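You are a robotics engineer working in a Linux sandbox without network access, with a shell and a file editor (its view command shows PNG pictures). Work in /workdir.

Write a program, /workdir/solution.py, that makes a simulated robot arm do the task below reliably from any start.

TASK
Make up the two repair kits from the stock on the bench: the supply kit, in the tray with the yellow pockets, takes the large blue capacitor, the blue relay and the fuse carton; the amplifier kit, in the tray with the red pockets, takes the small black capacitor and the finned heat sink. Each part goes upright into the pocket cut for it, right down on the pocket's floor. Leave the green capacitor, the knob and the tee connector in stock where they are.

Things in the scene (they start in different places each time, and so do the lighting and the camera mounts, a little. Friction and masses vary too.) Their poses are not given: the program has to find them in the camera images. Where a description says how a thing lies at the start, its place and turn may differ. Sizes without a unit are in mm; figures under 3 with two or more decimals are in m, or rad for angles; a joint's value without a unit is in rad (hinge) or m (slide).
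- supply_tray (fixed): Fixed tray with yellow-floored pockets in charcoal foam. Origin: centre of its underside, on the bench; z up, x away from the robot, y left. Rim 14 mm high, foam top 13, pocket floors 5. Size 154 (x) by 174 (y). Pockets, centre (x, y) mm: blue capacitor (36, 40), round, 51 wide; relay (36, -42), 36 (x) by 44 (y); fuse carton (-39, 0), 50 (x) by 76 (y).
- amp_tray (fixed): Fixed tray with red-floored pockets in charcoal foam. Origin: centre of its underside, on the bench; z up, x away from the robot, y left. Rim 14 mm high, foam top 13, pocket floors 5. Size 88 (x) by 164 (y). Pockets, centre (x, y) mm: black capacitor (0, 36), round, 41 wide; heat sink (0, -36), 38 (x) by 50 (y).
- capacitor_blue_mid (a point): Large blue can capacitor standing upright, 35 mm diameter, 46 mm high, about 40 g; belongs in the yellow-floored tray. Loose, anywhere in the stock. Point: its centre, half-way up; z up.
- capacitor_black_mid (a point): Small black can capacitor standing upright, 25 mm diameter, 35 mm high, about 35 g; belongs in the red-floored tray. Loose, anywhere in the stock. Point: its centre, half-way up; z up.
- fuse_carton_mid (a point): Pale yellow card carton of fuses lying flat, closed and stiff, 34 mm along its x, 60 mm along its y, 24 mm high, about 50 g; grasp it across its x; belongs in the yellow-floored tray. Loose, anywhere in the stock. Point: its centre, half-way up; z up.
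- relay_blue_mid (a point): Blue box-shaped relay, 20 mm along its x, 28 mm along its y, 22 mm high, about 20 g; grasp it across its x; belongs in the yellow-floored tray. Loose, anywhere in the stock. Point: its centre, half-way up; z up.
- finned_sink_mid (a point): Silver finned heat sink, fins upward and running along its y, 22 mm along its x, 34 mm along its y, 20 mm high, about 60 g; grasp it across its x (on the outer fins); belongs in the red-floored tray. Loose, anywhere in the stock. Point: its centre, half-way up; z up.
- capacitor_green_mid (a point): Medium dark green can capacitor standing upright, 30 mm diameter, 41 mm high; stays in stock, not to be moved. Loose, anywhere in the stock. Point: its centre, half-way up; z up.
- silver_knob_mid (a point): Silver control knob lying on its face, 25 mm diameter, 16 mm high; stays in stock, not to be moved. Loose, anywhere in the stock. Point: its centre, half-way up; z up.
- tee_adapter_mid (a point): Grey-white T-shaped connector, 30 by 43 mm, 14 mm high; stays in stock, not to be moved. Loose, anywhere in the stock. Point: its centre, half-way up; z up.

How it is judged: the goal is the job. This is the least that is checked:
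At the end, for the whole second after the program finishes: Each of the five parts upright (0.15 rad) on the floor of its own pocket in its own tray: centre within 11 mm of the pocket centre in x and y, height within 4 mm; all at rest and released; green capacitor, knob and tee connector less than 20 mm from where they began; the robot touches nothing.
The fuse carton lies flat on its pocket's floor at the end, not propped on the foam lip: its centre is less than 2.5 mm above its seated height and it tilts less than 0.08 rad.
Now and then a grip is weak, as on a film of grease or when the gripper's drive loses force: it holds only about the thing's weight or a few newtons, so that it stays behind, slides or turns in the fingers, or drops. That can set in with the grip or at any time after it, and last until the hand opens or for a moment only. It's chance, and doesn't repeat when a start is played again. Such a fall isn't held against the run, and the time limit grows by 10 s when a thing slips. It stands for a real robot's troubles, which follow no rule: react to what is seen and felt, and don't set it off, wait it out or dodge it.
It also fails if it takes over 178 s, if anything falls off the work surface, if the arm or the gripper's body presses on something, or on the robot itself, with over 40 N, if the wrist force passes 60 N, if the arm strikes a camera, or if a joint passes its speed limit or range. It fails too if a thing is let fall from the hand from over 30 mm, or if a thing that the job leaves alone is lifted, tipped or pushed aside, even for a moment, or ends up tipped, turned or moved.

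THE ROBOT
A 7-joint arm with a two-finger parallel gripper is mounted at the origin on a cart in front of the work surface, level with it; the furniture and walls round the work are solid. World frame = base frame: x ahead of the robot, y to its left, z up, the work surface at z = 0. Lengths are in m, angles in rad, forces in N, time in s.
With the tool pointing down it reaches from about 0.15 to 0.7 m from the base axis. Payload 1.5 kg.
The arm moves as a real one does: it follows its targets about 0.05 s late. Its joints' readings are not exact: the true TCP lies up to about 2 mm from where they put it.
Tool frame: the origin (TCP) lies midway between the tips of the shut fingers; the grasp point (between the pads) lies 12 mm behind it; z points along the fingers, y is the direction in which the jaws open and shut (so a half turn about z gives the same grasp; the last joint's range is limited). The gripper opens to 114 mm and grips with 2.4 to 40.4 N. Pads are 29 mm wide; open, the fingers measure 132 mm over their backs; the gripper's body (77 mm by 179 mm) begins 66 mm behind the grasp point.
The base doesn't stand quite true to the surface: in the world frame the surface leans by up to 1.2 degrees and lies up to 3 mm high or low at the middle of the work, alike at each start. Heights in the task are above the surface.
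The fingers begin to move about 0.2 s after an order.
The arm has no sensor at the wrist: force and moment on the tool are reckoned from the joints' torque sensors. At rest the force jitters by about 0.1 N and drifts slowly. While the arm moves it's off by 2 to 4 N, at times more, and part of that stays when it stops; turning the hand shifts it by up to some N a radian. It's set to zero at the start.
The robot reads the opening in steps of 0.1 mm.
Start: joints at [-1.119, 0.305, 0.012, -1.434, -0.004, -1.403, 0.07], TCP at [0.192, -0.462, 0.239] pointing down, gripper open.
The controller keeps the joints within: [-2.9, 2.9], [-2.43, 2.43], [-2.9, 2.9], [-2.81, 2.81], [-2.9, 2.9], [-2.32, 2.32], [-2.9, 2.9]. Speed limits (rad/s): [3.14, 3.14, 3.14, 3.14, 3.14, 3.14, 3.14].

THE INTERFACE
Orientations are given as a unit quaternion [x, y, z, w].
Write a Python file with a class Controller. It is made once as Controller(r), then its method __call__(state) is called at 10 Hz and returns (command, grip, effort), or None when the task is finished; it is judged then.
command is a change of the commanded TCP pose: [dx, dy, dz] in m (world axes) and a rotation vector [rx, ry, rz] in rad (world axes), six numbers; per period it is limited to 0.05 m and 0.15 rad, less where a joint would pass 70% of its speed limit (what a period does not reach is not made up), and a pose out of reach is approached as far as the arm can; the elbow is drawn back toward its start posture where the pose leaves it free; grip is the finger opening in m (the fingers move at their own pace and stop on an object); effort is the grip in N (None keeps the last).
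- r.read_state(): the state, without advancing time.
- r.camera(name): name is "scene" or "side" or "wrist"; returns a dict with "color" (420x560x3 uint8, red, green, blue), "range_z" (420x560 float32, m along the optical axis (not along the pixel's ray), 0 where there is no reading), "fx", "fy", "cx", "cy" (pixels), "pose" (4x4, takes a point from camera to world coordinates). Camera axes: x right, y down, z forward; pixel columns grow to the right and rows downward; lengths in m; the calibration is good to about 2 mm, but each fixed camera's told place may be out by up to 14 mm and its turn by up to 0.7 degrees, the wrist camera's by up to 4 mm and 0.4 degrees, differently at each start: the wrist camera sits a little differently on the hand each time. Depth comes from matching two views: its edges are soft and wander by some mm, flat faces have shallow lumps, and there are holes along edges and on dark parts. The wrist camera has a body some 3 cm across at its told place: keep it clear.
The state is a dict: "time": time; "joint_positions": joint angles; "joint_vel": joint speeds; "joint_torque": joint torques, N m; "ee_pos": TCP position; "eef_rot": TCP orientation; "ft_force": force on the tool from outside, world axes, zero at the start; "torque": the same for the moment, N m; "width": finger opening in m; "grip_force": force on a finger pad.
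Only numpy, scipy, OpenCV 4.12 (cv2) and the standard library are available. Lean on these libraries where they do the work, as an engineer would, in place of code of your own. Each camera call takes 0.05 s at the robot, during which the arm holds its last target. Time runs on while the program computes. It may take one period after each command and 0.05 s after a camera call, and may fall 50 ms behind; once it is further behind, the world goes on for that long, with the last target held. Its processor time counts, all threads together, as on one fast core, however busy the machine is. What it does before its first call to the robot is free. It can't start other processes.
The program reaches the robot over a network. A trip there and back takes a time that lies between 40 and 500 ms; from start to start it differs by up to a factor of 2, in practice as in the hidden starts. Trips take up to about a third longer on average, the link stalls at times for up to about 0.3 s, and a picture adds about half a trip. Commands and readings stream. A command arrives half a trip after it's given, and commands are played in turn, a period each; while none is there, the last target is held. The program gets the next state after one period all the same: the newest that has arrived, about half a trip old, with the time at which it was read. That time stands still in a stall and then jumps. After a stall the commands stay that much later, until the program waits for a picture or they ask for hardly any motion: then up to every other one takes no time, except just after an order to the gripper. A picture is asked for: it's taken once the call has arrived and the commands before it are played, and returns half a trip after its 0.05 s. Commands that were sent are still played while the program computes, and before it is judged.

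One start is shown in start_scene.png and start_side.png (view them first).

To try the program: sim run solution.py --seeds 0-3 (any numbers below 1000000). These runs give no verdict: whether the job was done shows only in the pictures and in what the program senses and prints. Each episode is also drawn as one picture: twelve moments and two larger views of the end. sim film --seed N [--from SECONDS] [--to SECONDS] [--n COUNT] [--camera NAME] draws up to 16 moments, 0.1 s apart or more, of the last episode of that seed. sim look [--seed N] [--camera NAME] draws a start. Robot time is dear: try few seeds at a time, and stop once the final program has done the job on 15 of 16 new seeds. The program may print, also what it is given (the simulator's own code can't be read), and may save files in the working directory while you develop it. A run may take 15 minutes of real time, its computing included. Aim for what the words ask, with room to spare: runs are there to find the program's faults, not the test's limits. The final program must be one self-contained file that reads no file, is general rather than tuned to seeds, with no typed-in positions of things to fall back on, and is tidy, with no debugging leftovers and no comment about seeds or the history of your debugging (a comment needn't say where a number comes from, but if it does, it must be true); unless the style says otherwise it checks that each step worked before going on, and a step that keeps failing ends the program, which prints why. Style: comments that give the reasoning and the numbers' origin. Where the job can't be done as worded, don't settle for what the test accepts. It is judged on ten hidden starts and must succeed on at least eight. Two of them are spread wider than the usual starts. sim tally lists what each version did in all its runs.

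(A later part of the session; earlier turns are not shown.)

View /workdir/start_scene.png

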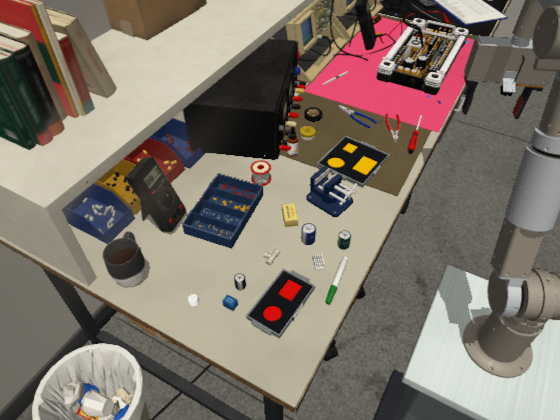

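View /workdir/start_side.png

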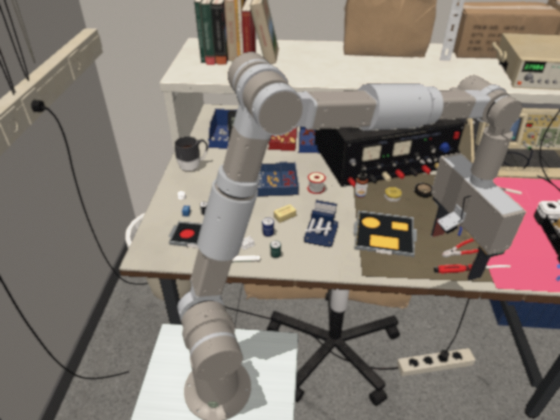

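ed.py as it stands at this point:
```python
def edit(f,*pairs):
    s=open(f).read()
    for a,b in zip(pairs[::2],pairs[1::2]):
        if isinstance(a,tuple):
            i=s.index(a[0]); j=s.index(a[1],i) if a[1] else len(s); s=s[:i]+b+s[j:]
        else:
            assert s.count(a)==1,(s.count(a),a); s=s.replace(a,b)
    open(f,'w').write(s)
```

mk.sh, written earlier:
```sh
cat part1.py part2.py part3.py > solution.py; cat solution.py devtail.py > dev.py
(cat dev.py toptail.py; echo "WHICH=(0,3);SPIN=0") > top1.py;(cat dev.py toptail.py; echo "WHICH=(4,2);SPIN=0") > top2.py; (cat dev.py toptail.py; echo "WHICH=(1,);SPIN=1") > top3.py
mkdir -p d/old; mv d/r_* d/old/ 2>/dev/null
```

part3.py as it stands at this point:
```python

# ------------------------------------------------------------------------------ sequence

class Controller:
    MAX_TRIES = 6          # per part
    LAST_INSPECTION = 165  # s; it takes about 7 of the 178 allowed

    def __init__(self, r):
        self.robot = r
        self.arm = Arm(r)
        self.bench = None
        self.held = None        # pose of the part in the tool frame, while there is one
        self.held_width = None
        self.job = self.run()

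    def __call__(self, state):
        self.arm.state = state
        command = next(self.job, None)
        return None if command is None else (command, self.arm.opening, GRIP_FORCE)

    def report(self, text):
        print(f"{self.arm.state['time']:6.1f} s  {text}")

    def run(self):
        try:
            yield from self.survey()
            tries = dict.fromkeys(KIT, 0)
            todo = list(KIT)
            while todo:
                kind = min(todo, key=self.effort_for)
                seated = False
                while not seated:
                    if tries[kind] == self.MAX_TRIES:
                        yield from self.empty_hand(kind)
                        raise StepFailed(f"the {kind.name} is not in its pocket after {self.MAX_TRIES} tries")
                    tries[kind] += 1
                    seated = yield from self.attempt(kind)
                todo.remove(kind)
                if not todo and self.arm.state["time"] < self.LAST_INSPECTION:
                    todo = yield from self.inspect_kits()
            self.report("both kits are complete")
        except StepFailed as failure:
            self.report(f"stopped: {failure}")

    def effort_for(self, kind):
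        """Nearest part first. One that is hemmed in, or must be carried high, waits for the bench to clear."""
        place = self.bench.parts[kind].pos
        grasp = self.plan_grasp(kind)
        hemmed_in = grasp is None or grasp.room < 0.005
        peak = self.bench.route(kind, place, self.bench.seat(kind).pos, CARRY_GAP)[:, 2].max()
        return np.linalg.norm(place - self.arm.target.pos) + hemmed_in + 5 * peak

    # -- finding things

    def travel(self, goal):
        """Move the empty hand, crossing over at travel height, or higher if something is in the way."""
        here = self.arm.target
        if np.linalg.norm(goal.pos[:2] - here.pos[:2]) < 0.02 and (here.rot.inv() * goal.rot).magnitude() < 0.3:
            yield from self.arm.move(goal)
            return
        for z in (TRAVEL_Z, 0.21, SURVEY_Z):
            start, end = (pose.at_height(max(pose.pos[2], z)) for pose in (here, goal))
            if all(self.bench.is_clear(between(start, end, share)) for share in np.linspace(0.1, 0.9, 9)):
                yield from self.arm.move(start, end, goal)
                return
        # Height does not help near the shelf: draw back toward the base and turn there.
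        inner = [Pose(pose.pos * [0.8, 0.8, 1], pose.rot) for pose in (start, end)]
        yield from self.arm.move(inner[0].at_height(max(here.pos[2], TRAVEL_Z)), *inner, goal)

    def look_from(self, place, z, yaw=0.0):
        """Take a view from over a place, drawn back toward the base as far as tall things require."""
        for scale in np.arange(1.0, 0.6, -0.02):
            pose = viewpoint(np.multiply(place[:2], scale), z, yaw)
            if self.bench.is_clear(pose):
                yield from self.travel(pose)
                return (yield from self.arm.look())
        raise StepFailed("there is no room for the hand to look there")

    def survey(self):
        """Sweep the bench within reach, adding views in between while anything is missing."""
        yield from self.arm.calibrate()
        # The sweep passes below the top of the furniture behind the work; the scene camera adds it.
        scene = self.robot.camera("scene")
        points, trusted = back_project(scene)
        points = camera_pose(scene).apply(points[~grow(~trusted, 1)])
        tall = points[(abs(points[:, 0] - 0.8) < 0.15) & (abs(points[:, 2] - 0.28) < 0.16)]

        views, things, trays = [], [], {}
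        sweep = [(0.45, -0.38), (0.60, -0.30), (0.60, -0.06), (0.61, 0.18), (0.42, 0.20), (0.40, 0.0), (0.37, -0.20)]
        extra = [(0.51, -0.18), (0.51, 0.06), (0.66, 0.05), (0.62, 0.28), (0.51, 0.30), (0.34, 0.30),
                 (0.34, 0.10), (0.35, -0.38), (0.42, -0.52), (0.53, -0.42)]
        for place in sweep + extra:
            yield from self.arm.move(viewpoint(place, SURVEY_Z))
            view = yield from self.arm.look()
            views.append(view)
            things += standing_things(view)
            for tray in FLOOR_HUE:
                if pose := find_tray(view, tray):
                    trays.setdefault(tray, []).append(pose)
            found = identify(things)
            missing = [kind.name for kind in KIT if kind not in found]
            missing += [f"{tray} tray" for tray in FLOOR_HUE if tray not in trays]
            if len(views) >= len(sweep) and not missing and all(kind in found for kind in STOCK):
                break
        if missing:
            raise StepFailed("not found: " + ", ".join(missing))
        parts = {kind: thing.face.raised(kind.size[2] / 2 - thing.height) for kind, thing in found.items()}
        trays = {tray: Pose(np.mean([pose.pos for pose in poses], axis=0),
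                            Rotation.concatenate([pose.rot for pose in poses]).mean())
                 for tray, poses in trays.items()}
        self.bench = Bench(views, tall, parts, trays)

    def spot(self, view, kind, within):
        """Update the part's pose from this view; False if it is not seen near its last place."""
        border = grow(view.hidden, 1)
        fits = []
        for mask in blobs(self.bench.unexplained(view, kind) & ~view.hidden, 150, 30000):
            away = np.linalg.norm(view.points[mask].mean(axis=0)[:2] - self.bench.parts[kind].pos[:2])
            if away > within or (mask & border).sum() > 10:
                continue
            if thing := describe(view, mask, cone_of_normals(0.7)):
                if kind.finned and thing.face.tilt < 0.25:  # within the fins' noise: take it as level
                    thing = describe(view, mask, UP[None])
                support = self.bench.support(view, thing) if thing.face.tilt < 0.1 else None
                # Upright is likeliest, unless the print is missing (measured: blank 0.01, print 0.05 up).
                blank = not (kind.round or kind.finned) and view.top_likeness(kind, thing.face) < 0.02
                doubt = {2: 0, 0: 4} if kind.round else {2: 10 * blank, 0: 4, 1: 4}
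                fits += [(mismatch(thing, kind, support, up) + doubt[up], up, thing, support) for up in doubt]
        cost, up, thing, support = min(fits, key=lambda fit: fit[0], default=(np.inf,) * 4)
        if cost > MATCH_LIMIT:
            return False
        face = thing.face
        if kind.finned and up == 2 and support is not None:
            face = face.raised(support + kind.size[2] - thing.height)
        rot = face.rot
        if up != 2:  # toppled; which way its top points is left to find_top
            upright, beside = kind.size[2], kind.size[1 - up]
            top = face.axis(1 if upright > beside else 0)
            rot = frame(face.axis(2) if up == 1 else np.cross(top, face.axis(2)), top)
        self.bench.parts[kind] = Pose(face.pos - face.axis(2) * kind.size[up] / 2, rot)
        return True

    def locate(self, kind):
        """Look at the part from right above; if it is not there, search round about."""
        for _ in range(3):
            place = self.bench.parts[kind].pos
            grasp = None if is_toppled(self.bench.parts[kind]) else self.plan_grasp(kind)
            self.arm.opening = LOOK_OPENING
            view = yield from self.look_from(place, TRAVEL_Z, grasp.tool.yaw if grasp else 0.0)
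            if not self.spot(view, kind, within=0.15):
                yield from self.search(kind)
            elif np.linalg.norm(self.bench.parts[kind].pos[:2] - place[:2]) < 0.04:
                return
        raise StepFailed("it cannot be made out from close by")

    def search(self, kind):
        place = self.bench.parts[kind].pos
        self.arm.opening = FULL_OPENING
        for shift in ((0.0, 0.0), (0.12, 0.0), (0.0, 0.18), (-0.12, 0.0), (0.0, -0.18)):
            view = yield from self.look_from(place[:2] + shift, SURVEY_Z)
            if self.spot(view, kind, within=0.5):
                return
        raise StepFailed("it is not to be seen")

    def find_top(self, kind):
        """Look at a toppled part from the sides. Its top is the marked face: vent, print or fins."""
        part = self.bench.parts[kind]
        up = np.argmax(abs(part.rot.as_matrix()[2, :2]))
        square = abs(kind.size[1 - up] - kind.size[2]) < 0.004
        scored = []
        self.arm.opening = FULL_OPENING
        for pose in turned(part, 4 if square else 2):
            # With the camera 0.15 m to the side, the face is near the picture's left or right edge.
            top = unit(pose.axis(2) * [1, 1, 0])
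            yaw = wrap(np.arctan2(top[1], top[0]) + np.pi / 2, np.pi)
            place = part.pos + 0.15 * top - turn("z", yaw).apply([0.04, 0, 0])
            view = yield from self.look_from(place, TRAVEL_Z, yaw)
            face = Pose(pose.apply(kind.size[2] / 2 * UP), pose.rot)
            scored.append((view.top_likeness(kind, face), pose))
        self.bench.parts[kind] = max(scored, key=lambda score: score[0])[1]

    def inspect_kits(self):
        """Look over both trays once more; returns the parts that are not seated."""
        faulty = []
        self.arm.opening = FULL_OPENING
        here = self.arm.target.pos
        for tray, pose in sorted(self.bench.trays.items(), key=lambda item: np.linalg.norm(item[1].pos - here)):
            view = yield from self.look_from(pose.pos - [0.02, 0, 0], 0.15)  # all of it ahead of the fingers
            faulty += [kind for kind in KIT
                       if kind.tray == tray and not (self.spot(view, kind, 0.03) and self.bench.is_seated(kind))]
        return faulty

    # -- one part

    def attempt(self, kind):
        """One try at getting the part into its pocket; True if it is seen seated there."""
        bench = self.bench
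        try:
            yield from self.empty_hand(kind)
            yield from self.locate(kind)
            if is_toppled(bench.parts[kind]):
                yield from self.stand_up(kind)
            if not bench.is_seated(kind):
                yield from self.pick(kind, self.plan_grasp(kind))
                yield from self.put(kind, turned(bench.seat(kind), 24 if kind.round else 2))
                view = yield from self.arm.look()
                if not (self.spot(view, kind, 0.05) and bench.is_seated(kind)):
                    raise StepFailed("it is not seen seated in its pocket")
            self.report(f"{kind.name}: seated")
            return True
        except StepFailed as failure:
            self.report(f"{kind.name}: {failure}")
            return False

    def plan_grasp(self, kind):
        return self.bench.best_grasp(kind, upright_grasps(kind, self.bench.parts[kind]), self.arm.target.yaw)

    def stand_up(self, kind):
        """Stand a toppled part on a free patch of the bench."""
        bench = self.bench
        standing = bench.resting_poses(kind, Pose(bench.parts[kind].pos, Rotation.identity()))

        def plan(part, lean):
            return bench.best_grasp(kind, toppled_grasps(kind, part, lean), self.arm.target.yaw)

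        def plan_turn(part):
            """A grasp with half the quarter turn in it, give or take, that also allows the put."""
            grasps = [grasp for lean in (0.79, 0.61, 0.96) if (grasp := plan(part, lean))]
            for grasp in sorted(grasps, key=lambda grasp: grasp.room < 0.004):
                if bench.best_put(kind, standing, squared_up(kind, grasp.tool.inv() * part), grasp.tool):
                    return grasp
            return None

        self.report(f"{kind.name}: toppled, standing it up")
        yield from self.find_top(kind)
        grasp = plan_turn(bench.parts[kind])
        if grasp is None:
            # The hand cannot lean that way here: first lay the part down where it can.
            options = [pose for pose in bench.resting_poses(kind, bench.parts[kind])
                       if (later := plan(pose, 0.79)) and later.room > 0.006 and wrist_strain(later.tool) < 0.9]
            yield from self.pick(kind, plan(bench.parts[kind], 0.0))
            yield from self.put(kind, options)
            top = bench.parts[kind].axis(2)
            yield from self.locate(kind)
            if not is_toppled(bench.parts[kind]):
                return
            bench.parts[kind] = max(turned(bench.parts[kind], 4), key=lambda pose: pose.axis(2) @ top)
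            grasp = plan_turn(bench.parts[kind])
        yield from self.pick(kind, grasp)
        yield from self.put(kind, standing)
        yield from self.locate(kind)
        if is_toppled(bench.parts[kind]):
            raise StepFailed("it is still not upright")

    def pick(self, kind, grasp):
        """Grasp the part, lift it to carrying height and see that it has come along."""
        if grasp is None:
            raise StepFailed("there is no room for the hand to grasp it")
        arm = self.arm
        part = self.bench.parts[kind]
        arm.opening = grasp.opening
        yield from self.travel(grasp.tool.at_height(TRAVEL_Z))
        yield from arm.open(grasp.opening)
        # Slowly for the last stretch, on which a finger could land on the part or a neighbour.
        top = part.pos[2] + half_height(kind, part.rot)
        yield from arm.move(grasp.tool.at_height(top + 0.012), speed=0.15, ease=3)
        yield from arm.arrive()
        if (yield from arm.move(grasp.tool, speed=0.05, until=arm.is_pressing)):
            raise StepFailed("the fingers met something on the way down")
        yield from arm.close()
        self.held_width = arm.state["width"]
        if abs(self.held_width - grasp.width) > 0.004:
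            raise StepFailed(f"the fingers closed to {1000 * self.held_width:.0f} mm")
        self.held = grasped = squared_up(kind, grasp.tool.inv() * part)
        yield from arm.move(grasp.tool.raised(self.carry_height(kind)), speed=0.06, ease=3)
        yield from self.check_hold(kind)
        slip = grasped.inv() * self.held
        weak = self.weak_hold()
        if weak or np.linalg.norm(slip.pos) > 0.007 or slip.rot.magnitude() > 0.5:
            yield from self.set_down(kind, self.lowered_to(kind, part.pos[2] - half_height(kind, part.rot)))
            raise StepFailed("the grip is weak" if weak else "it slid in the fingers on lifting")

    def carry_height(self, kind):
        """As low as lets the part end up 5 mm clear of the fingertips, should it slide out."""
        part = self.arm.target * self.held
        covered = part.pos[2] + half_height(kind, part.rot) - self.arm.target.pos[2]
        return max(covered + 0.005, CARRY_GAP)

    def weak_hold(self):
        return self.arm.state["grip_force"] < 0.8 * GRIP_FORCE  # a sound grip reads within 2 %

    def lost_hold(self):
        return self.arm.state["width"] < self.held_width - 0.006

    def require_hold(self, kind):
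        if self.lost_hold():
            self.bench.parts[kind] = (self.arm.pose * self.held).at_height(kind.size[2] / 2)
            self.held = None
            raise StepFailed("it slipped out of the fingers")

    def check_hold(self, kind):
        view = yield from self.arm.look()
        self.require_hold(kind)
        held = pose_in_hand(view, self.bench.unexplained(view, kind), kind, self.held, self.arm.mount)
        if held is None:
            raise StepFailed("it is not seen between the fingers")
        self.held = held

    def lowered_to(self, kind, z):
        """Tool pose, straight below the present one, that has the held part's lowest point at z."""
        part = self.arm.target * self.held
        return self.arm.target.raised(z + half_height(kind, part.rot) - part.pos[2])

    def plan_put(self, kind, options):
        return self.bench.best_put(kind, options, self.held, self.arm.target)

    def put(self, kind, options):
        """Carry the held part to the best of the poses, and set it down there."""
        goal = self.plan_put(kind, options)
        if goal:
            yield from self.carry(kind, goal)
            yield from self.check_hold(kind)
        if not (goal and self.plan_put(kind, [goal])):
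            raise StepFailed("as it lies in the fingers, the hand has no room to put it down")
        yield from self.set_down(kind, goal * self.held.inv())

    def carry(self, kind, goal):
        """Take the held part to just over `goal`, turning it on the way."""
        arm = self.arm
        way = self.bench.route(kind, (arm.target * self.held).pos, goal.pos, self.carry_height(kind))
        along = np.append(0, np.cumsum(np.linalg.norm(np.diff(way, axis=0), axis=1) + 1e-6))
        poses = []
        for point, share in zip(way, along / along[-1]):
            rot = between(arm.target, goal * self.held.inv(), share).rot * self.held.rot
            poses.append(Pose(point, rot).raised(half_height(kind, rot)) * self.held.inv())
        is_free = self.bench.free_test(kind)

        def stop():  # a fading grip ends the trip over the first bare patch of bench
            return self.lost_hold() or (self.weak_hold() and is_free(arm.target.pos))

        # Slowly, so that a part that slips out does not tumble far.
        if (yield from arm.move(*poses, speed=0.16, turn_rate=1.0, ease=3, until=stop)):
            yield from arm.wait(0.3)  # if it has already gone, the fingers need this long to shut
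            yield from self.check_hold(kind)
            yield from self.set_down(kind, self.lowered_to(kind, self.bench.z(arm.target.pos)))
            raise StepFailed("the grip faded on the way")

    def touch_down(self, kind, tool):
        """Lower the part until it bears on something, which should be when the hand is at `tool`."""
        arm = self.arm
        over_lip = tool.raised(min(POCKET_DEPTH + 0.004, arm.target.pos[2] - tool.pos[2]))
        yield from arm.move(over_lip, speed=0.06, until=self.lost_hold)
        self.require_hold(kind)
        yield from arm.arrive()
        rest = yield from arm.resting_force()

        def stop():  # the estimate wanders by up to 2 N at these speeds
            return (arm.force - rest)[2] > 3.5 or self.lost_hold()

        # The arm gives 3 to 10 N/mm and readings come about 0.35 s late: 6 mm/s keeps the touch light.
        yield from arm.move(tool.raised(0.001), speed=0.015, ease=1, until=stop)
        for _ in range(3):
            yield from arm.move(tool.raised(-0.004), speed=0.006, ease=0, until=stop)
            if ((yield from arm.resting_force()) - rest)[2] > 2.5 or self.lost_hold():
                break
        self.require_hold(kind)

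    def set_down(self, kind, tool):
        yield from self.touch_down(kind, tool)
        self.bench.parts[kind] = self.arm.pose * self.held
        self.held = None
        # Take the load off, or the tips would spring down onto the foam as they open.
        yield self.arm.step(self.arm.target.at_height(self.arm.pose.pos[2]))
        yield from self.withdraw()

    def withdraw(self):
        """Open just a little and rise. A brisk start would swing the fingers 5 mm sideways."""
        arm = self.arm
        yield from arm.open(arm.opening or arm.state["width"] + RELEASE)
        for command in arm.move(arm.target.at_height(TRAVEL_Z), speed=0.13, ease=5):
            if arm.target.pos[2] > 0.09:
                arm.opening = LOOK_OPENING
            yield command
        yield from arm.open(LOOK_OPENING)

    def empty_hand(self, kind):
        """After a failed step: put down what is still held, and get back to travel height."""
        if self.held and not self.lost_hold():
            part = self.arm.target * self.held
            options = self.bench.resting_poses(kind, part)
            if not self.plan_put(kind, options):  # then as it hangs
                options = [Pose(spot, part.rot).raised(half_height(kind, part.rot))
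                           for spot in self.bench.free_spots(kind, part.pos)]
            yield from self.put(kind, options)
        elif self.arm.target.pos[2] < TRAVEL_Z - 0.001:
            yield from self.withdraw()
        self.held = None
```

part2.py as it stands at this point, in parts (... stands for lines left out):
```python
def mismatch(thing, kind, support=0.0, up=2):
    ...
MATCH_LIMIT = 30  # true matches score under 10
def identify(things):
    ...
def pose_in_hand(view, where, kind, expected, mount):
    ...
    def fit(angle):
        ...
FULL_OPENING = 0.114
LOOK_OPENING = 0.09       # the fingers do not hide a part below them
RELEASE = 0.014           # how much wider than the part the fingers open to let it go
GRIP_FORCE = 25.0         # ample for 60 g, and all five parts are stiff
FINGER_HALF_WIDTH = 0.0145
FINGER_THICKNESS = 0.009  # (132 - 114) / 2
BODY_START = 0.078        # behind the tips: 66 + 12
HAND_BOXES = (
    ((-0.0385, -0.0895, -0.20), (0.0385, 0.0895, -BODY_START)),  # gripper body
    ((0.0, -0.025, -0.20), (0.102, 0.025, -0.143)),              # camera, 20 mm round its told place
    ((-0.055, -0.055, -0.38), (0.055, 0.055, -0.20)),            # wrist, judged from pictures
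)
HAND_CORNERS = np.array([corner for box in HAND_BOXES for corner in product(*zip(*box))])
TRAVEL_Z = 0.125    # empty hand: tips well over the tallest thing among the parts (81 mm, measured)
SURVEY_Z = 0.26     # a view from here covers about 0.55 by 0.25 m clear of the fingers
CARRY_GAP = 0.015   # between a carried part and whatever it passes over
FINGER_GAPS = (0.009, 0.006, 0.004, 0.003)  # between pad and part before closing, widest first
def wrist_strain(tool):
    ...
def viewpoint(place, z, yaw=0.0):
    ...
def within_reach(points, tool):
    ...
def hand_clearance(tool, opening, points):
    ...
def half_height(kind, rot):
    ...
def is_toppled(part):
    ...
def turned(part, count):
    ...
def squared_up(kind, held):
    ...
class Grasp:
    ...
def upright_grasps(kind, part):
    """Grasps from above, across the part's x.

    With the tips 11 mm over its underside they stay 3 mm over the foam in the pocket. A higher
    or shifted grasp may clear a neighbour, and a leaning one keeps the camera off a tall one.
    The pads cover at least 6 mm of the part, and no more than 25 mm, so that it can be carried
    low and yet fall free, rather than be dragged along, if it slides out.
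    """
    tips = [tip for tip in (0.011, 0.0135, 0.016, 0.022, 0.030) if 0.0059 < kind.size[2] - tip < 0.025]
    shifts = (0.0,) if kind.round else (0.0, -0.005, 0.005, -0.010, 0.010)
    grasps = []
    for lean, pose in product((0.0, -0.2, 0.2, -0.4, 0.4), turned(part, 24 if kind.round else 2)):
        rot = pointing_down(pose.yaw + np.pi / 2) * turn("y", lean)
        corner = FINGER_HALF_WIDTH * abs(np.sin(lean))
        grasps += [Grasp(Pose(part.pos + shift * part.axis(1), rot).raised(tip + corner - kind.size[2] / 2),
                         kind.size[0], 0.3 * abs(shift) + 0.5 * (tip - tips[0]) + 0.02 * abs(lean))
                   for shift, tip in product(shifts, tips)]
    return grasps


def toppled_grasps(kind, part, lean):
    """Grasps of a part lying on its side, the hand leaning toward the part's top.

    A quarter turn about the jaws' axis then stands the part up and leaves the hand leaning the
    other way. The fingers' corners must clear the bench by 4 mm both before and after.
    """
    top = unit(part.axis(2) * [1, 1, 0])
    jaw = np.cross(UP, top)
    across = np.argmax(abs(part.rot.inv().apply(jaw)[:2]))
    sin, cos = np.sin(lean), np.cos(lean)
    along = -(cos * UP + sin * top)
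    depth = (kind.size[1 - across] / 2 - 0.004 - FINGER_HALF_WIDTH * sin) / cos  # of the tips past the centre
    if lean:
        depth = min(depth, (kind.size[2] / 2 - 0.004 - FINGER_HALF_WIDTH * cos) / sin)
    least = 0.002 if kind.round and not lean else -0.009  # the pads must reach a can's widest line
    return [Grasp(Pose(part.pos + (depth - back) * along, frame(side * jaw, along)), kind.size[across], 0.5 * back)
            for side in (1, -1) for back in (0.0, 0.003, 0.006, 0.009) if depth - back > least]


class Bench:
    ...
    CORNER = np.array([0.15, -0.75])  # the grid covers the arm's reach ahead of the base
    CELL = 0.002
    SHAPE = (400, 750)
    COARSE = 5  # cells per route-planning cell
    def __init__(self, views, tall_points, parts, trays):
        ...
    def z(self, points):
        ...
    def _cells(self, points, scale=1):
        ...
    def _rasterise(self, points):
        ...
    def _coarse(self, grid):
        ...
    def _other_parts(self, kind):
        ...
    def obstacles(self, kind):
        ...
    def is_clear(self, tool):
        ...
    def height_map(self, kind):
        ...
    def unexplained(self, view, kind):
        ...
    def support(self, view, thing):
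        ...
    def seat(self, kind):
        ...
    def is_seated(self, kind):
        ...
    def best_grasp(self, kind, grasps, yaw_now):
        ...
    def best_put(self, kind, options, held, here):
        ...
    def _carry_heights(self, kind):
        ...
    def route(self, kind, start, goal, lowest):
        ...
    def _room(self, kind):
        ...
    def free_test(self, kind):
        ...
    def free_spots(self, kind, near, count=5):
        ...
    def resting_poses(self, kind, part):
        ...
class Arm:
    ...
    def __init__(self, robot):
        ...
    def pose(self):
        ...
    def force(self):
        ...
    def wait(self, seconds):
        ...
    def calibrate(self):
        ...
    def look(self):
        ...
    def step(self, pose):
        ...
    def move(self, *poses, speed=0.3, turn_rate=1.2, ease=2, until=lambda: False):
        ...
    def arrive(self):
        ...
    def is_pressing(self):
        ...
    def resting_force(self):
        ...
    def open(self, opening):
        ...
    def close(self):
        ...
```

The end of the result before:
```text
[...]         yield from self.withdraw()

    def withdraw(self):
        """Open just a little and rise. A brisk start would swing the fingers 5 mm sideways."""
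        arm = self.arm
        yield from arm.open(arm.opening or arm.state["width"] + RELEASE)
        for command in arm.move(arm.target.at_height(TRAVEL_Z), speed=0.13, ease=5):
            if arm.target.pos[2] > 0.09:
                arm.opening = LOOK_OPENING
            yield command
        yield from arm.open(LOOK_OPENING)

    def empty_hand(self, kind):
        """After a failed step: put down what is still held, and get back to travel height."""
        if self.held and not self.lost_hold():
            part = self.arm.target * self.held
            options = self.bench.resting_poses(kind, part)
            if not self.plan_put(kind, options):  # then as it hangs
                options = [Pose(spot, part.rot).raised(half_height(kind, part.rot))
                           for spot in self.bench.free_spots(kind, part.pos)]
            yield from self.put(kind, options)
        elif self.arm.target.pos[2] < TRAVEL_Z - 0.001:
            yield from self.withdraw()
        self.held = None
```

```bash
cd /workdir; python3 - <<'E'
from ed import edit
edit('part3.py',
('            tries = dict.fromkeys','    def effort_for'),
'''            yield from self.fill(KIT)
            if self.arm.state["time"] < self.LAST_INSPECTION:
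                yield from self.fill((yield from self.inspect_kits()))
            self.report("both kits are complete")
        except StepFailed as failure:
            self.report(f"stopped: {failure}")

    def fill(self, kinds):
        todo = list(kinds)
        while todo:
            kind = min(todo, key=self.effort_for)
            todo.remove(kind)
            for _ in range(self.MAX_TRIES):
                if (yield from self.attempt(kind)):
                    break
            else:
                yield from self.empty_hand(kind)
                raise StepFailed(f"the {kind.name} is not in its pocket after {self.MAX_TRIES} tries")

''',
('        extra = [','        for place in sweep'),'''        extra = [(0.53, -0.42), (0.51, -0.18), (0.51, 0.06), (0.66, 0.05), (0.62, 0.28), (0.51, 0.30),
                 (0.34, 0.30), (0.34, 0.10), (0.35, -0.38), (0.42, -0.52)]
''',
"# The sweep passes below the top of the furniture behind the work; the scene camera adds it.",
"# The wrist camera looks down and misses the tall furniture at the far end of the reach.\n        # The scene camera supplies that: the points 0.65 to 0.95 m ahead and 0.12 to 0.44 m up.",
"tall = points[(abs(points[:, 0] - 0.8) < 0.15) & (abs(points[:, 2] - 0.28) < 0.16)]","tall = points[box_distance(points[:, ::2], (0.65, 0.12), (0.95, 0.44)) < 0]")
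E
cat > liptail.py <<'E'

# test rig: first put of two parts is 11 mm off, onto the lip
_D=Controller
class Controller(_D):
    bad=None
    def set_down(s,k,tool):
        if s.bad is None: s.rng=np.random.default_rng(); s.bad={KIT[s.rng.choice([2,4])],KIT[s.rng.choice([0,1,3])]}
        if k in s.bad and np.linalg.norm(tool.pos-s.bench.seat(k).pos)<.03:
            s.bad.remove(k); a=s.rng.integers(4)*np.pi/2; s.note('=== rig lip',k.name,a)
            tool=Pose(tool.pos+s.bench.seat(k).rot.apply([.0115*np.cos(a),.0115*np.sin(a),.008]),tool.rot)
            yield from s.arm.move(tool.raised(.012))
        yield from super().set_down(k,tool)
E
echo 'cat dev.py liptail.py > lip.py' >> mk.sh; sh mk.sh; rm d/old/*.pkl; sim run lip.py --seeds 106,119,121,127; grep -h -A9 "rig lip" d/r_*.txt
```

```text
seed 106: ran (163.64 s, 3.11 s of it while the program computed)
  peaks (forces smoothed over 0.04 s; joint_speed as a share of its limit): {'wrist_N': 15.54, 'joint_speed': 0.45}
  printed:
      85.1 s  heat sink: it is not seen seated in its pocket
      96.3 s  heat sink: it slid in the fingers on lifting
     102.8 s  heat sink: as it lies in the fingers, the hand has no room to put it down
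     142.3 s  relay: it is not seen seated in its pocket
     162.1 s  both kits are complete
    log 5455029 [0.2, 0.3, 0.8, 0.4, 1.0, 0.2, 0.4, 1.5] qmax [1.12, 0.95, 0.36, 2.11, 0.31, 1.73, 1.28]
seed 119: ran (144.02 s, 3.66 s of it while the program computed)
  peaks (forces smoothed over 0.04 s; joint_speed as a share of its limit): {'wrist_N': 13.56, 'joint_speed': 0.68}
  printed:
      33.7 s  blue capacitor: it is not seen seated in its pocket
     105.2 s  fuse carton: it is not seen seated in its pocket
     142.5 s  both kits are complete
    log 5455165 [0.2, 0.5, 0.6, 0.7, 0.7, 0.6, 0.6, 0.3] qmax [1.12, 0.92, 0.34, 2.08, 0.23, 1.73, 2.12]
seed 121: ran (173.68 s, 4.65 s of it while the program computed)
  peaks (forces smoothed over 0.04 s; joint_speed as a share of its limit): {'wrist_N': 17.12, 'joint_speed': 0.37}
  printed:
      49.6 s  relay: it is not seen seated in its pocket
      91.7 s  heat sink: it slipped out of the fingers
     111.8 s  heat sink: it is not seen seated in its pocket
     123.8 s  heat sink: it slid in the fingers on lifting
     130.7 s  heat sink: as it lies in the fingers, the hand has no room to put it down
     172.2 s  both kits are complete
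    log 5461400 [0.4, 0.5, 1.4, 0.9, 0.4, 0.4, 0.7, 0.4] qmax [1.12, 0.94, 0.32, 1.83, 0.37, 1.73, 2.14]
seed 127: ran (107.47 s, 1.75 s of it while the program computed)
  peaks (forces smoothed over 0.04 s; joint_speed as a share of its limit): {'wrist_N': 13.97, 'joint_speed': 0.53}
  printed:
      30.6 s  relay: the grip is weak
      54.9 s  blue capacitor: it slipped out of the fingers
      73.7 s  blue capacitor: it is not seen seated in its pocket
      79.2 s  blue capacitor: the fingers closed to 40 mm
      87.3 s  blue capacitor: the fingers closed to 41 mm
      95.4 s  blue capacitor: the fingers closed to 42 mm
     103.4 s  blue capacitor: the fingers closed to 42 mm
     105.9 s  stopped: the blue capacitor is not in its pocket after 6 tries
    log 5454749 [0.3, 0.1, 0.2, 0.6, 0.9, 0.7, 1.1, 0.1] qmax [1.12, 0.77, 0.32, 1.78, 0.2, 1.73, 1.82]
seed 106 drawn, picture: /workdir/pics/film_67_106.png
seed 119 drawn, picture: /workdir/pics/film_67_119.png
seed 121 drawn, picture: /workdir/pics/film_67_121.png
seed 127 drawn, picture: /workdir/pics/film_67_127.png
4 run
  67.4 === rig lip blue capacitor 1.5707963267948966
  70.4 touch blue capacitor 0.5 F 5.5
  73.7 spot pic 20 blue capacitor True [446.2 264.1  32.5] moved [ 1.3 -5.8 -3.8] tilt 0.34 mark 0.74 cost 0.3 SEAT [0.4 5.7 4.7] yaw 0.00
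  73.7 ## blue capacitor: it is not seen seated in its pocket
  74.9 spot pic 21 blue capacitor True [446.2 264.1  32.4] moved [ 0.   0.1 -0.1] tilt 0.34 mark 0.74 cost 0.5 SEAT [0.4 5.8 4.6] yaw 0.00
  74.9 grasp blue capacitor yaw -0.06 lean 0.00 open 53 room 9.0 pen 0.0
  79.2 ## blue capacitor: the fingers closed to 40 mm
  83.0 spot pic 22 blue capacitor True [446.4 265.   32.7] moved [0.2 0.9 0.3] tilt 0.38 mark 0.73 cost 0.5 SEAT [0.8 6.7 4.9] yaw 0.00
  83.0 grasp blue capacitor yaw -0.02 lean 0.00 open 53 room 9.0 pen 0.0
  87.3 ## blue capacitor: the fingers closed to 41 mm
--
  79.1 === rig lip heat sink 3.141592653589793
  81.9 touch heat sink 2.1 F 7.5
  85.1 spot pic 24 heat sink True [503.7 193.3  18.8] moved [ 2.   0.3 -7.6] tilt 0.55 mark 0.13 cost 2.6 SEAT [-8.9  1.2  2.5] yaw 0.01
  85.1 ## heat sink: it is not seen seated in its pocket
  86.2 spot pic 25 heat sink True [504.  194.   18.3] moved [ 0.2  0.7 -0.5] tilt 0.58 mark 0.12 cost 3.5 SEAT [-8.7  2.   2. ] yaw 0.03
  86.2 grasp heat sink yaw 1.46 lean 0.00 open 40 room 5.7 pen 1.3
  91.8 hold pic 26 heat sink [-0.9  0.  -3.6] d [-0.9  0.  -7.1] ang 0.00 w 24.0 F 22.9
  93.6 touch heat sink 10.3 F 10.6
  96.3 ## heat sink: it slid in the fingers on lifting
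  97.3 spot pic 27 heat sink True [503.4 193.1  18.2] moved [-1.9  0.4 -6. ] tilt 0.58 mark 0.13 cost 3.1 SEAT [-9.2  1.   1.9] yaw 0.01
--
 136.2 === rig lip relay 1.5707963267948966
 139.1 touch relay 1.0 F 5.8
 142.3 spot pic 37 relay True [ 530.1 -453.    18.8] moved [ 0.9 -3.8 -4.2] tilt 0.34 mark 0.22 cost 0.8 SEAT [1.1 7.7 4.8] yaw 0.01
 142.3 ## relay: it is not seen seated in its pocket
 143.3 spot pic 38 relay True [ 529.5 -452.9   18.9] moved [-0.5  0.1  0. ] tilt 0.34 mark 0.21 cost 0.2 SEAT [0.5 7.8 4.9] yaw 0.01
 143.3 grasp relay yaw -1.58 lean 0.00 open 38 room 9.0 pen 1.3
 148.8 hold pic 39 relay [-1.   0.   1.6] d [-1.   0.  -0.9] ang 0.00 w 19.8 F 25.0
 150.4 hold pic 40 relay [-1.   0.   1.5] d [ 0.  0. -0.] ang 0.00 w 19.8 F 25.0
 153.3 touch relay 0.6 F 6.8
 156.6 spot pic 41 relay True [ 529.2 -462.6   14.5] moved [-0.6 -0.7 -0.1] tilt 0.00 mark 0.18 cost 0.4 SEAT [ 0.4 -1.9  0.5] yaw -0.01
--
  26.5 === rig lip blue capacitor 0.0
  30.6 touch blue capacitor -4.4 F 0.4
  33.7 spot pic 12 blue capacitor True [564.7 216.1  33.8] moved [-2.3  0.9  0.6] tilt 0.34 mark 0.53 cost 0.7 SEAT [8.5 1.2 4.2] yaw 0.00
  33.7 ## blue capacitor: it is not seen seated in its pocket
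  34.8 spot pic 13 blue capacitor True [564.2 215.7  33.6] moved [-0.5 -0.4 -0.2] tilt 0.34 mark 0.54 cost 2.1 SEAT [8.1 0.7 4.1] yaw 0.00
  34.8 grasp blue capacitor yaw 0.08 lean 0.00 open 53 room 9.0 pen 0.0
  40.7 hold pic 14 blue capacitor [ 0.3  0.  -1.3] d [ 0.3  0.  -0.3] ang 0.00 w 35.2 F 24.6
  42.6 hold pic 15 blue capacitor [ 0.5  0.  -1.4] d [ 0.2  0.  -0. ] ang 0.00 w 35.2 F 24.6
  45.2 touch blue capacitor 1.1 F 4.7
  48.3 spot pic 16 blue capacitor True [556.1 214.5  29.7] moved [ 0.  -1.8 -0.9] tilt 0.00 mark 0.72 cost 0.2 SEAT [ 0.2 -1.8  0.2] yaw 0.00
--
  99.1 === rig lip fuse carton 0.0
 102.1 touch fuse carton -0.1 F 6.8
 105.2 spot pic 28 fuse carton True [486.1 188.6  22.8] moved [-0.9  1.2 -3.6] tilt 0.25 mark 0.07 cost 0.3 SEAT [10.4  1.3  4.3] yaw -0.05
 105.2 ## fuse carton: it is not seen seated in its pocket
 106.4 spot pic 29 fuse carton True [485.9 188.5  22.4] moved [-0.2 -0.1 -0.4] tilt 0.25 mark 0.09 cost 0.2 SEAT [10.2  1.2  3.9] yaw -0.05
 106.4 grasp fuse carton yaw 1.36 lean 0.00 open 52 room 7.8 pen 1.3
 112.1 hold pic 30 fuse carton [-0.1  0.  -1.9] d [-0.1  0.  -3.4] ang 0.00 w 34.9 F 24.3
 113.5 hold pic 31 fuse carton [-0.   0.  -1.9] d [0. 0. 0.] ang 0.00 w 34.9 F 24.3
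 115.3 touch fuse carton 6.4 F 7.8
 118.5 spot pic 32 fuse carton True [478.  188.3  18.5] moved [ 2.3 -0.9 -6.4] tilt 0.00 mark 0.09 cost 0.2 SEAT [ 2.4 -0.3 -0. ] yaw 0.00
--
  43.0 === rig lip relay 1.5707963267948966
  46.1 touch relay 0.1 F 6.0
  49.6 spot pic 16 relay True [601.7 186.1  22.1] moved [ 0.7 -3.4 -4. ] tilt 0.34 mark 0.25 cost 0.6 SEAT [1.  8.2 4.1] yaw 0.04
  49.6 ## relay: it is not seen seated in its pocket
  50.8 spot pic 17 relay True [602.  186.3  22.2] moved [0.2 0.1 0.1] tilt 0.34 mark 0.25 cost 0.6 SEAT [1.3 8.4 4.2] yaw 0.02
  50.8 grasp relay yaw -1.52 lean 0.00 open 38 room 9.0 pen 1.3
  56.5 hold pic 18 relay [-1.1  0.   1.7] d [-1.1  0.  -0.8] ang 0.02 w 19.8 F 25.0
  58.2 hold pic 19 relay [-1.7  0.   1.5] d [-0.6  0.  -0.2] ang -0.02 w 19.8 F 25.0
  61.5 touch relay 0.4 F 4.9
  64.9 spot pic 20 relay True [600.6 176.4  18.3] moved [-0.5 -1.6 -0.1] tilt 0.00 mark 0.25 cost 0.6 SEAT [-0.5 -1.5  0.3] yaw 0.01
--
 105.3 === rig lip heat sink 3.141592653589793
 108.3 touch heat sink -1.0 F 6.6
 111.8 spot pic 30 heat sink True [ 487.6 -411.4   15.7] moved [ 3.8 -0.3 -4.9] tilt 0.47 mark 0.02 cost 0.9 SEAT [-7.7 -0.   2.2] yaw -0.02
 111.8 ## heat sink: it is not seen seated in its pocket
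 113.0 spot pic 31 heat sink True [ 487.9 -411.7   15.4] moved [ 0.3 -0.3 -0.3] tilt 0.47 mark 0.02 cost 1.8 SEAT [-7.4 -0.3  1.8] yaw 0.00
 113.0 grasp heat sink yaw -1.61 lean 0.00 open 40 room 6.7 pen 1.3
 118.7 hold pic 32 heat sink [ 0.1  0.  -3.6] d [ 0.1  0.  -7.1] ang 0.00 w 23.5 F 23.2
 120.9 touch heat sink 9.9 F 9.5
 123.8 ## heat sink: it slid in the fingers on lifting
 124.9 spot pic 33 heat sink True [ 487.1 -412.8   15.9] moved [-2.  -0.  -5.6] tilt 0.50 mark 0.02 cost 1.1 SEAT [-8.1 -1.5  2.3] yaw -0.02
```

```bash
cd /workdir; python3 - <<'E'
from ed import edit
edit('part2.py',
('''    low and yet fall free''','def toppled_grasps'),
'''    low and yet fall free, rather than be dragged along, if it slides out.

    A part propped on an edge jams askew unless the jaws close along the axis it is tilted
    about; only then may a box be taken across its y.
    """
    tips = [tip for tip in (0.011, 0.0135, 0.016, 0.022, 0.030) if 0.0059 < kind.size[2] - tip < 0.025]
    shifts = (0.0,) if kind.round else (0.0, -0.005, 0.005, -0.010, 0.010)
    propped = part.tilt > 0.15
    grasps = []
    for lean, pose in product((0.0, -0.2, 0.2, -0.4, 0.4), turned(part, 24 if kind.round else 4 if propped else 2)):
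        rot = pointing_down(pose.yaw + np.pi / 2) * turn("y", lean)
        _, jaw, along = (part.rot.inv() * rot).as_matrix().T  # in the part's frame
        askew = abs(np.arcsin(jaw[2])) * propped
        lean_at_put = np.arccos(min(-along[2], 1.0)) if propped else abs(lean)
        corner = FINGER_HALF_WIDTH * np.sin(max(abs(lean), lean_at_put))
        sideways = pointing_down(pose.yaw + np.pi / 2).apply([1, 0, 0])
        penalty = 0.04 * askew + 0.02 * max(abs(lean), lean_at_put)
        grasps += [Grasp(Pose(part.pos + shift * sideways, rot).raised(tip + corner - kind.size[2] / 2),
                         kind.size[np.argmax(abs(jaw[:2]))], penalty + 0.3 * abs(shift) + 0.5 * (tip - tips[0]))
                   for shift, tip in product(shifts, tips)]
    return grasps


''')
edit('liptail.py',"{KIT[s.rng.choice([2,4])],KIT[s.rng.choice([0,1,3])]}","{KIT[s.rng.choice([2,4,4])],KIT[s.rng.choice([0,1])]}","a=s.rng.integers(4)*np.pi/2","a=s.rng.integers(4)*np.pi/(2 if k.round else 1)")
E
sh mk.sh; rm d/old/*.pkl; sim run lip.py --seeds 106,107,127; grep -h -A9 "rig lip" d/r_*.txt
```

```text
seed 106: ran (160.74 s, 3.67 s of it while the program computed)
  peaks (forces smoothed over 0.04 s; joint_speed as a share of its limit): {'wrist_N': 10.81, 'joint_speed': 0.39}
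  printed:
      22.3 s  fuse carton: it slipped out of the fingers
      42.8 s  fuse carton: it is not seen seated in its pocket
      50.5 s  fuse carton: it slipped out of the fingers
      85.1 s  blue capacitor: it is not seen seated in its pocket
     159.2 s  both kits are complete
    log 8136612 [0.2, 0.3, 0.7, 0.6, 0.7, 0.1, 0.7, 0.3] qmax [1.12, 0.96, 0.36, 2.09, 0.22, 1.73, 1.15]
seed 107: ran (142.42 s, 3.22 s of it while the program computed)
  peaks (forces smoothed over 0.04 s; joint_speed as a share of its limit): {'wrist_N': 10.85, 'joint_speed': 0.4}
  printed:
      32.0 s  fuse carton: it is not seen seated in its pocket
      63.8 s  blue capacitor: it is not seen seated in its pocket
     140.9 s  both kits are complete
    log 8138851 [0.9, 0.1, 0.5, 0.8, 0.4, 0.3, 0.5, 0.4] qmax [1.12, 1.0, 0.32, 2.05, 0.28, 1.73, 2.53]
seed 127: ran (162.89 s, 4.09 s of it while the program computed)
  peaks (forces smoothed over 0.04 s; joint_speed as a share of its limit): {'wrist_N': 15.91, 'joint_speed': 0.7}
  printed:
      34.5 s  heat sink: it is not seen seated in its pocket
      83.9 s  blue capacitor: the grip is weak
     119.5 s  black capacitor: it is not seen seated in its pocket
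     161.3 s  both kits are complete
    log 8137043 [1.8, 0.1, 0.2, 1.0, 1.1, 0.3, 0.4, 0.2] qmax [1.12, 0.91, 0.54, 2.07, 0.3, 1.73, 2.34]
seed 106 drawn, picture: /workdir/pics/film_70_106.png
seed 107 drawn, picture: /workdir/pics/film_70_107.png
seed 127 drawn, picture: /workdir/pics/film_70_127.png
3 run
  36.4 === rig lip fuse carton 0.0
  39.3 touch fuse carton 0.7 F 4.4
  42.8 spot pic 14 fuse carton True [ 464.3 -417.8   19.5] moved [-2.1 -0.2 -4.2] tilt 0.24 mark 0.07 cost 0.1 SEAT [ 9.6 -0.4  4.5] yaw -0.01
  42.8 ## fuse carton: it is not seen seated in its pocket
  45.1 spot pic 15 fuse carton True [ 462.8 -417.6   19.5] moved [-1.4  0.1  0. ] tilt 0.24 mark 0.07 cost 1.0 SEAT [ 8.2 -0.3  4.5] yaw -0.01
  45.1 grasp fuse carton yaw -0.03 lean 0.00 open 78 room 9.0 pen 5.1
  50.5 ## fuse carton: it slipped out of the fingers
  54.0 spot pic 17 fuse carton True [ 462.6 -420.4   19.5] moved [-0.4 -2.8  7.5] tilt 0.24 mark 0.07 cost 0.7 SEAT [ 8.  -3.1  4.5] yaw -0.06
  54.0 grasp fuse carton yaw -0.08 lean 0.00 open 78 room 9.0 pen 5.6
  59.3 hold pic 18 fuse carton [0.4 0.  2. ] d [ 0.4  0.  -0.6] ang 0.02 w 59.7 F 25.0
--
  77.8 === rig lip blue capacitor 0.0
  82.1 touch blue capacitor 0.3 F 5.7
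  85.1 spot pic 24 blue capacitor True [ 539.4 -379.7   31.2] moved [-2.3 -0.8 -3.1] tilt 0.38 mark 0.90 cost 1.3 SEAT [ 9.  -0.8  5.2] yaw 0.00
  85.1 ## blue capacitor: it is not seen seated in its pocket
  86.3 spot pic 25 blue capacitor True [ 539.4 -379.4   31.2] moved [0.  0.3 0. ] tilt 0.38 mark 0.89 cost 0.4 SEAT [ 9.  -0.6  5.2] yaw 0.00
  86.3 grasp blue capacitor yaw -0.05 lean 0.20 open 53 room 9.0 pen 4.7
  92.2 hold pic 26 blue capacitor [-0.8  0.   1.8] d [-0.4  0.  -0. ] ang 0.02 w 34.5 F 25.0
  93.9 hold pic 27 blue capacitor [-0.6  0.   1.8] d [ 0.2  0.  -0. ] ang 0.00 w 34.5 F 25.0
  96.4 touch blue capacitor 0.8 F 2.9
  99.4 spot pic 28 blue capacitor True [ 531.  -377.5   26.5] moved [ 0.7  0.9 -0.3] tilt 0.00 mark 0.91 cost 0.5 SEAT [0.6 1.1 0.5] yaw 0.00
--
  28.0 === rig lip heat sink 0.0
  30.8 touch heat sink 1.3 F 5.5
  34.5 spot pic 12 heat sink True [ 500.2 -412.1   15.1] moved [-2.4 -0.4 -5.8] tilt 0.47 mark 0.02 cost 1.2 SEAT [9.  0.1 3.5] yaw -0.00
  34.5 ## heat sink: it is not seen seated in its pocket
  37.0 spot pic 13 heat sink True [ 497.7 -412.    14.6] moved [-2.6  0.1 -0.5] tilt 0.43 mark 0.01 cost 5.4 SEAT [6.4 0.5 3. ] yaw 0.04
  37.0 grasp heat sink yaw 0.18 lean 0.20 open 52 room 8.3 pen 6.5
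  42.9 hold pic 14 heat sink [0.2 0.  3.3] d [ 1.6  0.  -3.4] ang 0.00 w 33.3 F 25.0
  44.7 hold pic 15 heat sink [0.3 0.  3.4] d [0.1 0.  0.1] ang 0.00 w 33.3 F 25.0
  47.2 touch heat sink 3.0 F 5.1
  50.6 spot pic 16 heat sink True [ 490.5 -412.7   11.6] moved [-0.7  0.7 -3. ] tilt 0.00 mark 0.04 cost 6.7 SEAT [-0.8  0.8  0. ] yaw -0.03
--
 112.9 === rig lip black capacitor 3.141592653589793
 115.8 touch black capacitor 1.1 F 8.2
 119.5 spot pic 30 black capacitor True [ 475.2 -342.6   24.1] moved [ 4.9  0.9 -4.1] tilt 0.54 mark 0.74 cost 0.4 SEAT [-6.3  0.3  5. ] yaw 0.00
 119.5 ## black capacitor: it is not seen seated in its pocket
 120.9 spot pic 31 black capacitor True [ 475.3 -342.8   24.1] moved [ 0.2 -0.2  0.1] tilt 0.54 mark 0.75 cost 0.5 SEAT [-6.2  0.1  5. ] yaw 0.00
 120.9 grasp black capacitor yaw 0.08 lean 0.20 open 43 room 9.0 pen 8.5
 127.0 hold pic 32 black capacitor [-1.2  0.  -3.4] d [-0.9  0.  -1.7] ang -0.02 w 24.5 F 25.0
 129.1 hold pic 33 black capacitor [-0.9  0.  -3.3] d [0.3 0.  0.1] ang 0.02 w 24.5 F 25.0
 132.0 touch black capacitor 1.3 F 6.4
 135.5 spot pic 34 black capacitor True [ 483.5 -340.6   19.8] moved [ 1.7  1.9 -0.5] tilt 0.05 mark 0.75 cost 0.9 SEAT [2.2 1.2 0.7] yaw 0.00
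--
  25.9 === rig lip fuse carton 6.283185307179586
  28.9 touch fuse carton -0.0 F 8.0
  32.0 spot pic 12 fuse carton True [459.8 198.6  22.5] moved [-3.5  0.4 -4. ] tilt 0.25 mark 0.08 cost 0.6 SEAT [8.4 1.2 3.9] yaw 0.01
  32.0 ## fuse carton: it is not seen seated in its pocket
  34.5 spot pic 13 fuse carton True [459.7 199.3  22.3] moved [-0.1  0.7 -0.2] tilt 0.30 mark 0.08 cost 2.2 SEAT [8.3 1.8 3.7] yaw -0.02
  34.5 grasp fuse carton yaw 0.09 lean 0.20 open 78 room 9.0 pen 6.1
  39.8 hold pic 14 fuse carton [0.2 0.  3.7] d [ 1.1  0.  -0.6] ang -0.02 w 59.6 F 25.0
  41.4 hold pic 15 fuse carton [0.4 0.  3.8] d [0.2 0.  0. ] ang 0.00 w 59.6 F 25.0
  44.1 touch fuse carton 0.0 F 5.5
  47.3 spot pic 16 fuse carton True [451.3 197.4  18.5] moved [-0.2  0.6 -0. ] tilt 0.00 mark 0.09 cost 0.9 SEAT [-0.2  0.8 -0. ] yaw -0.00
--
  57.3 === rig lip blue capacitor 4.71238898038469
  60.7 touch blue capacitor -0.8 F 8.1
  63.8 spot pic 20 blue capacitor True [522.3 239.6  32.6] moved [-0.9  6.4 -4.2] tilt 0.20 mark 0.80 cost 0.0 SEAT [-0.1 -4.8  3. ] yaw 0.00
  63.8 ## blue capacitor: it is not seen seated in its pocket
  66.2 spot pic 21 blue capacitor True [521.4 238.7  32.6] moved [-0.9 -0.9  0. ] tilt 0.25 mark 0.54 cost 0.4 SEAT [-1.1 -5.6  3. ] yaw 0.00
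  66.2 grasp blue capacitor yaw 1.70 lean 0.20 open 53 room 9.0 pen 4.7
  71.9 hold pic 22 blue capacitor [0.7 0.  0.9] d [ 0.3  0.  -1. ] ang 0.04 w 34.7 F 24.9
  73.6 hold pic 23 blue capacitor [0.5 0.  0.8] d [-0.2  0.  -0. ] ang -0.02 w 34.7 F 24.9
  76.6 touch blue capacitor -0.1 F 7.8
  79.7 spot pic 24 blue capacitor True [522.2 245.2  29. ] moved [ 0.1  0.4 -0.4] tilt 0.00 mark 0.80 cost 0.3 SEAT [ 0.4  0.7 -0.6] yaw 0.00
```

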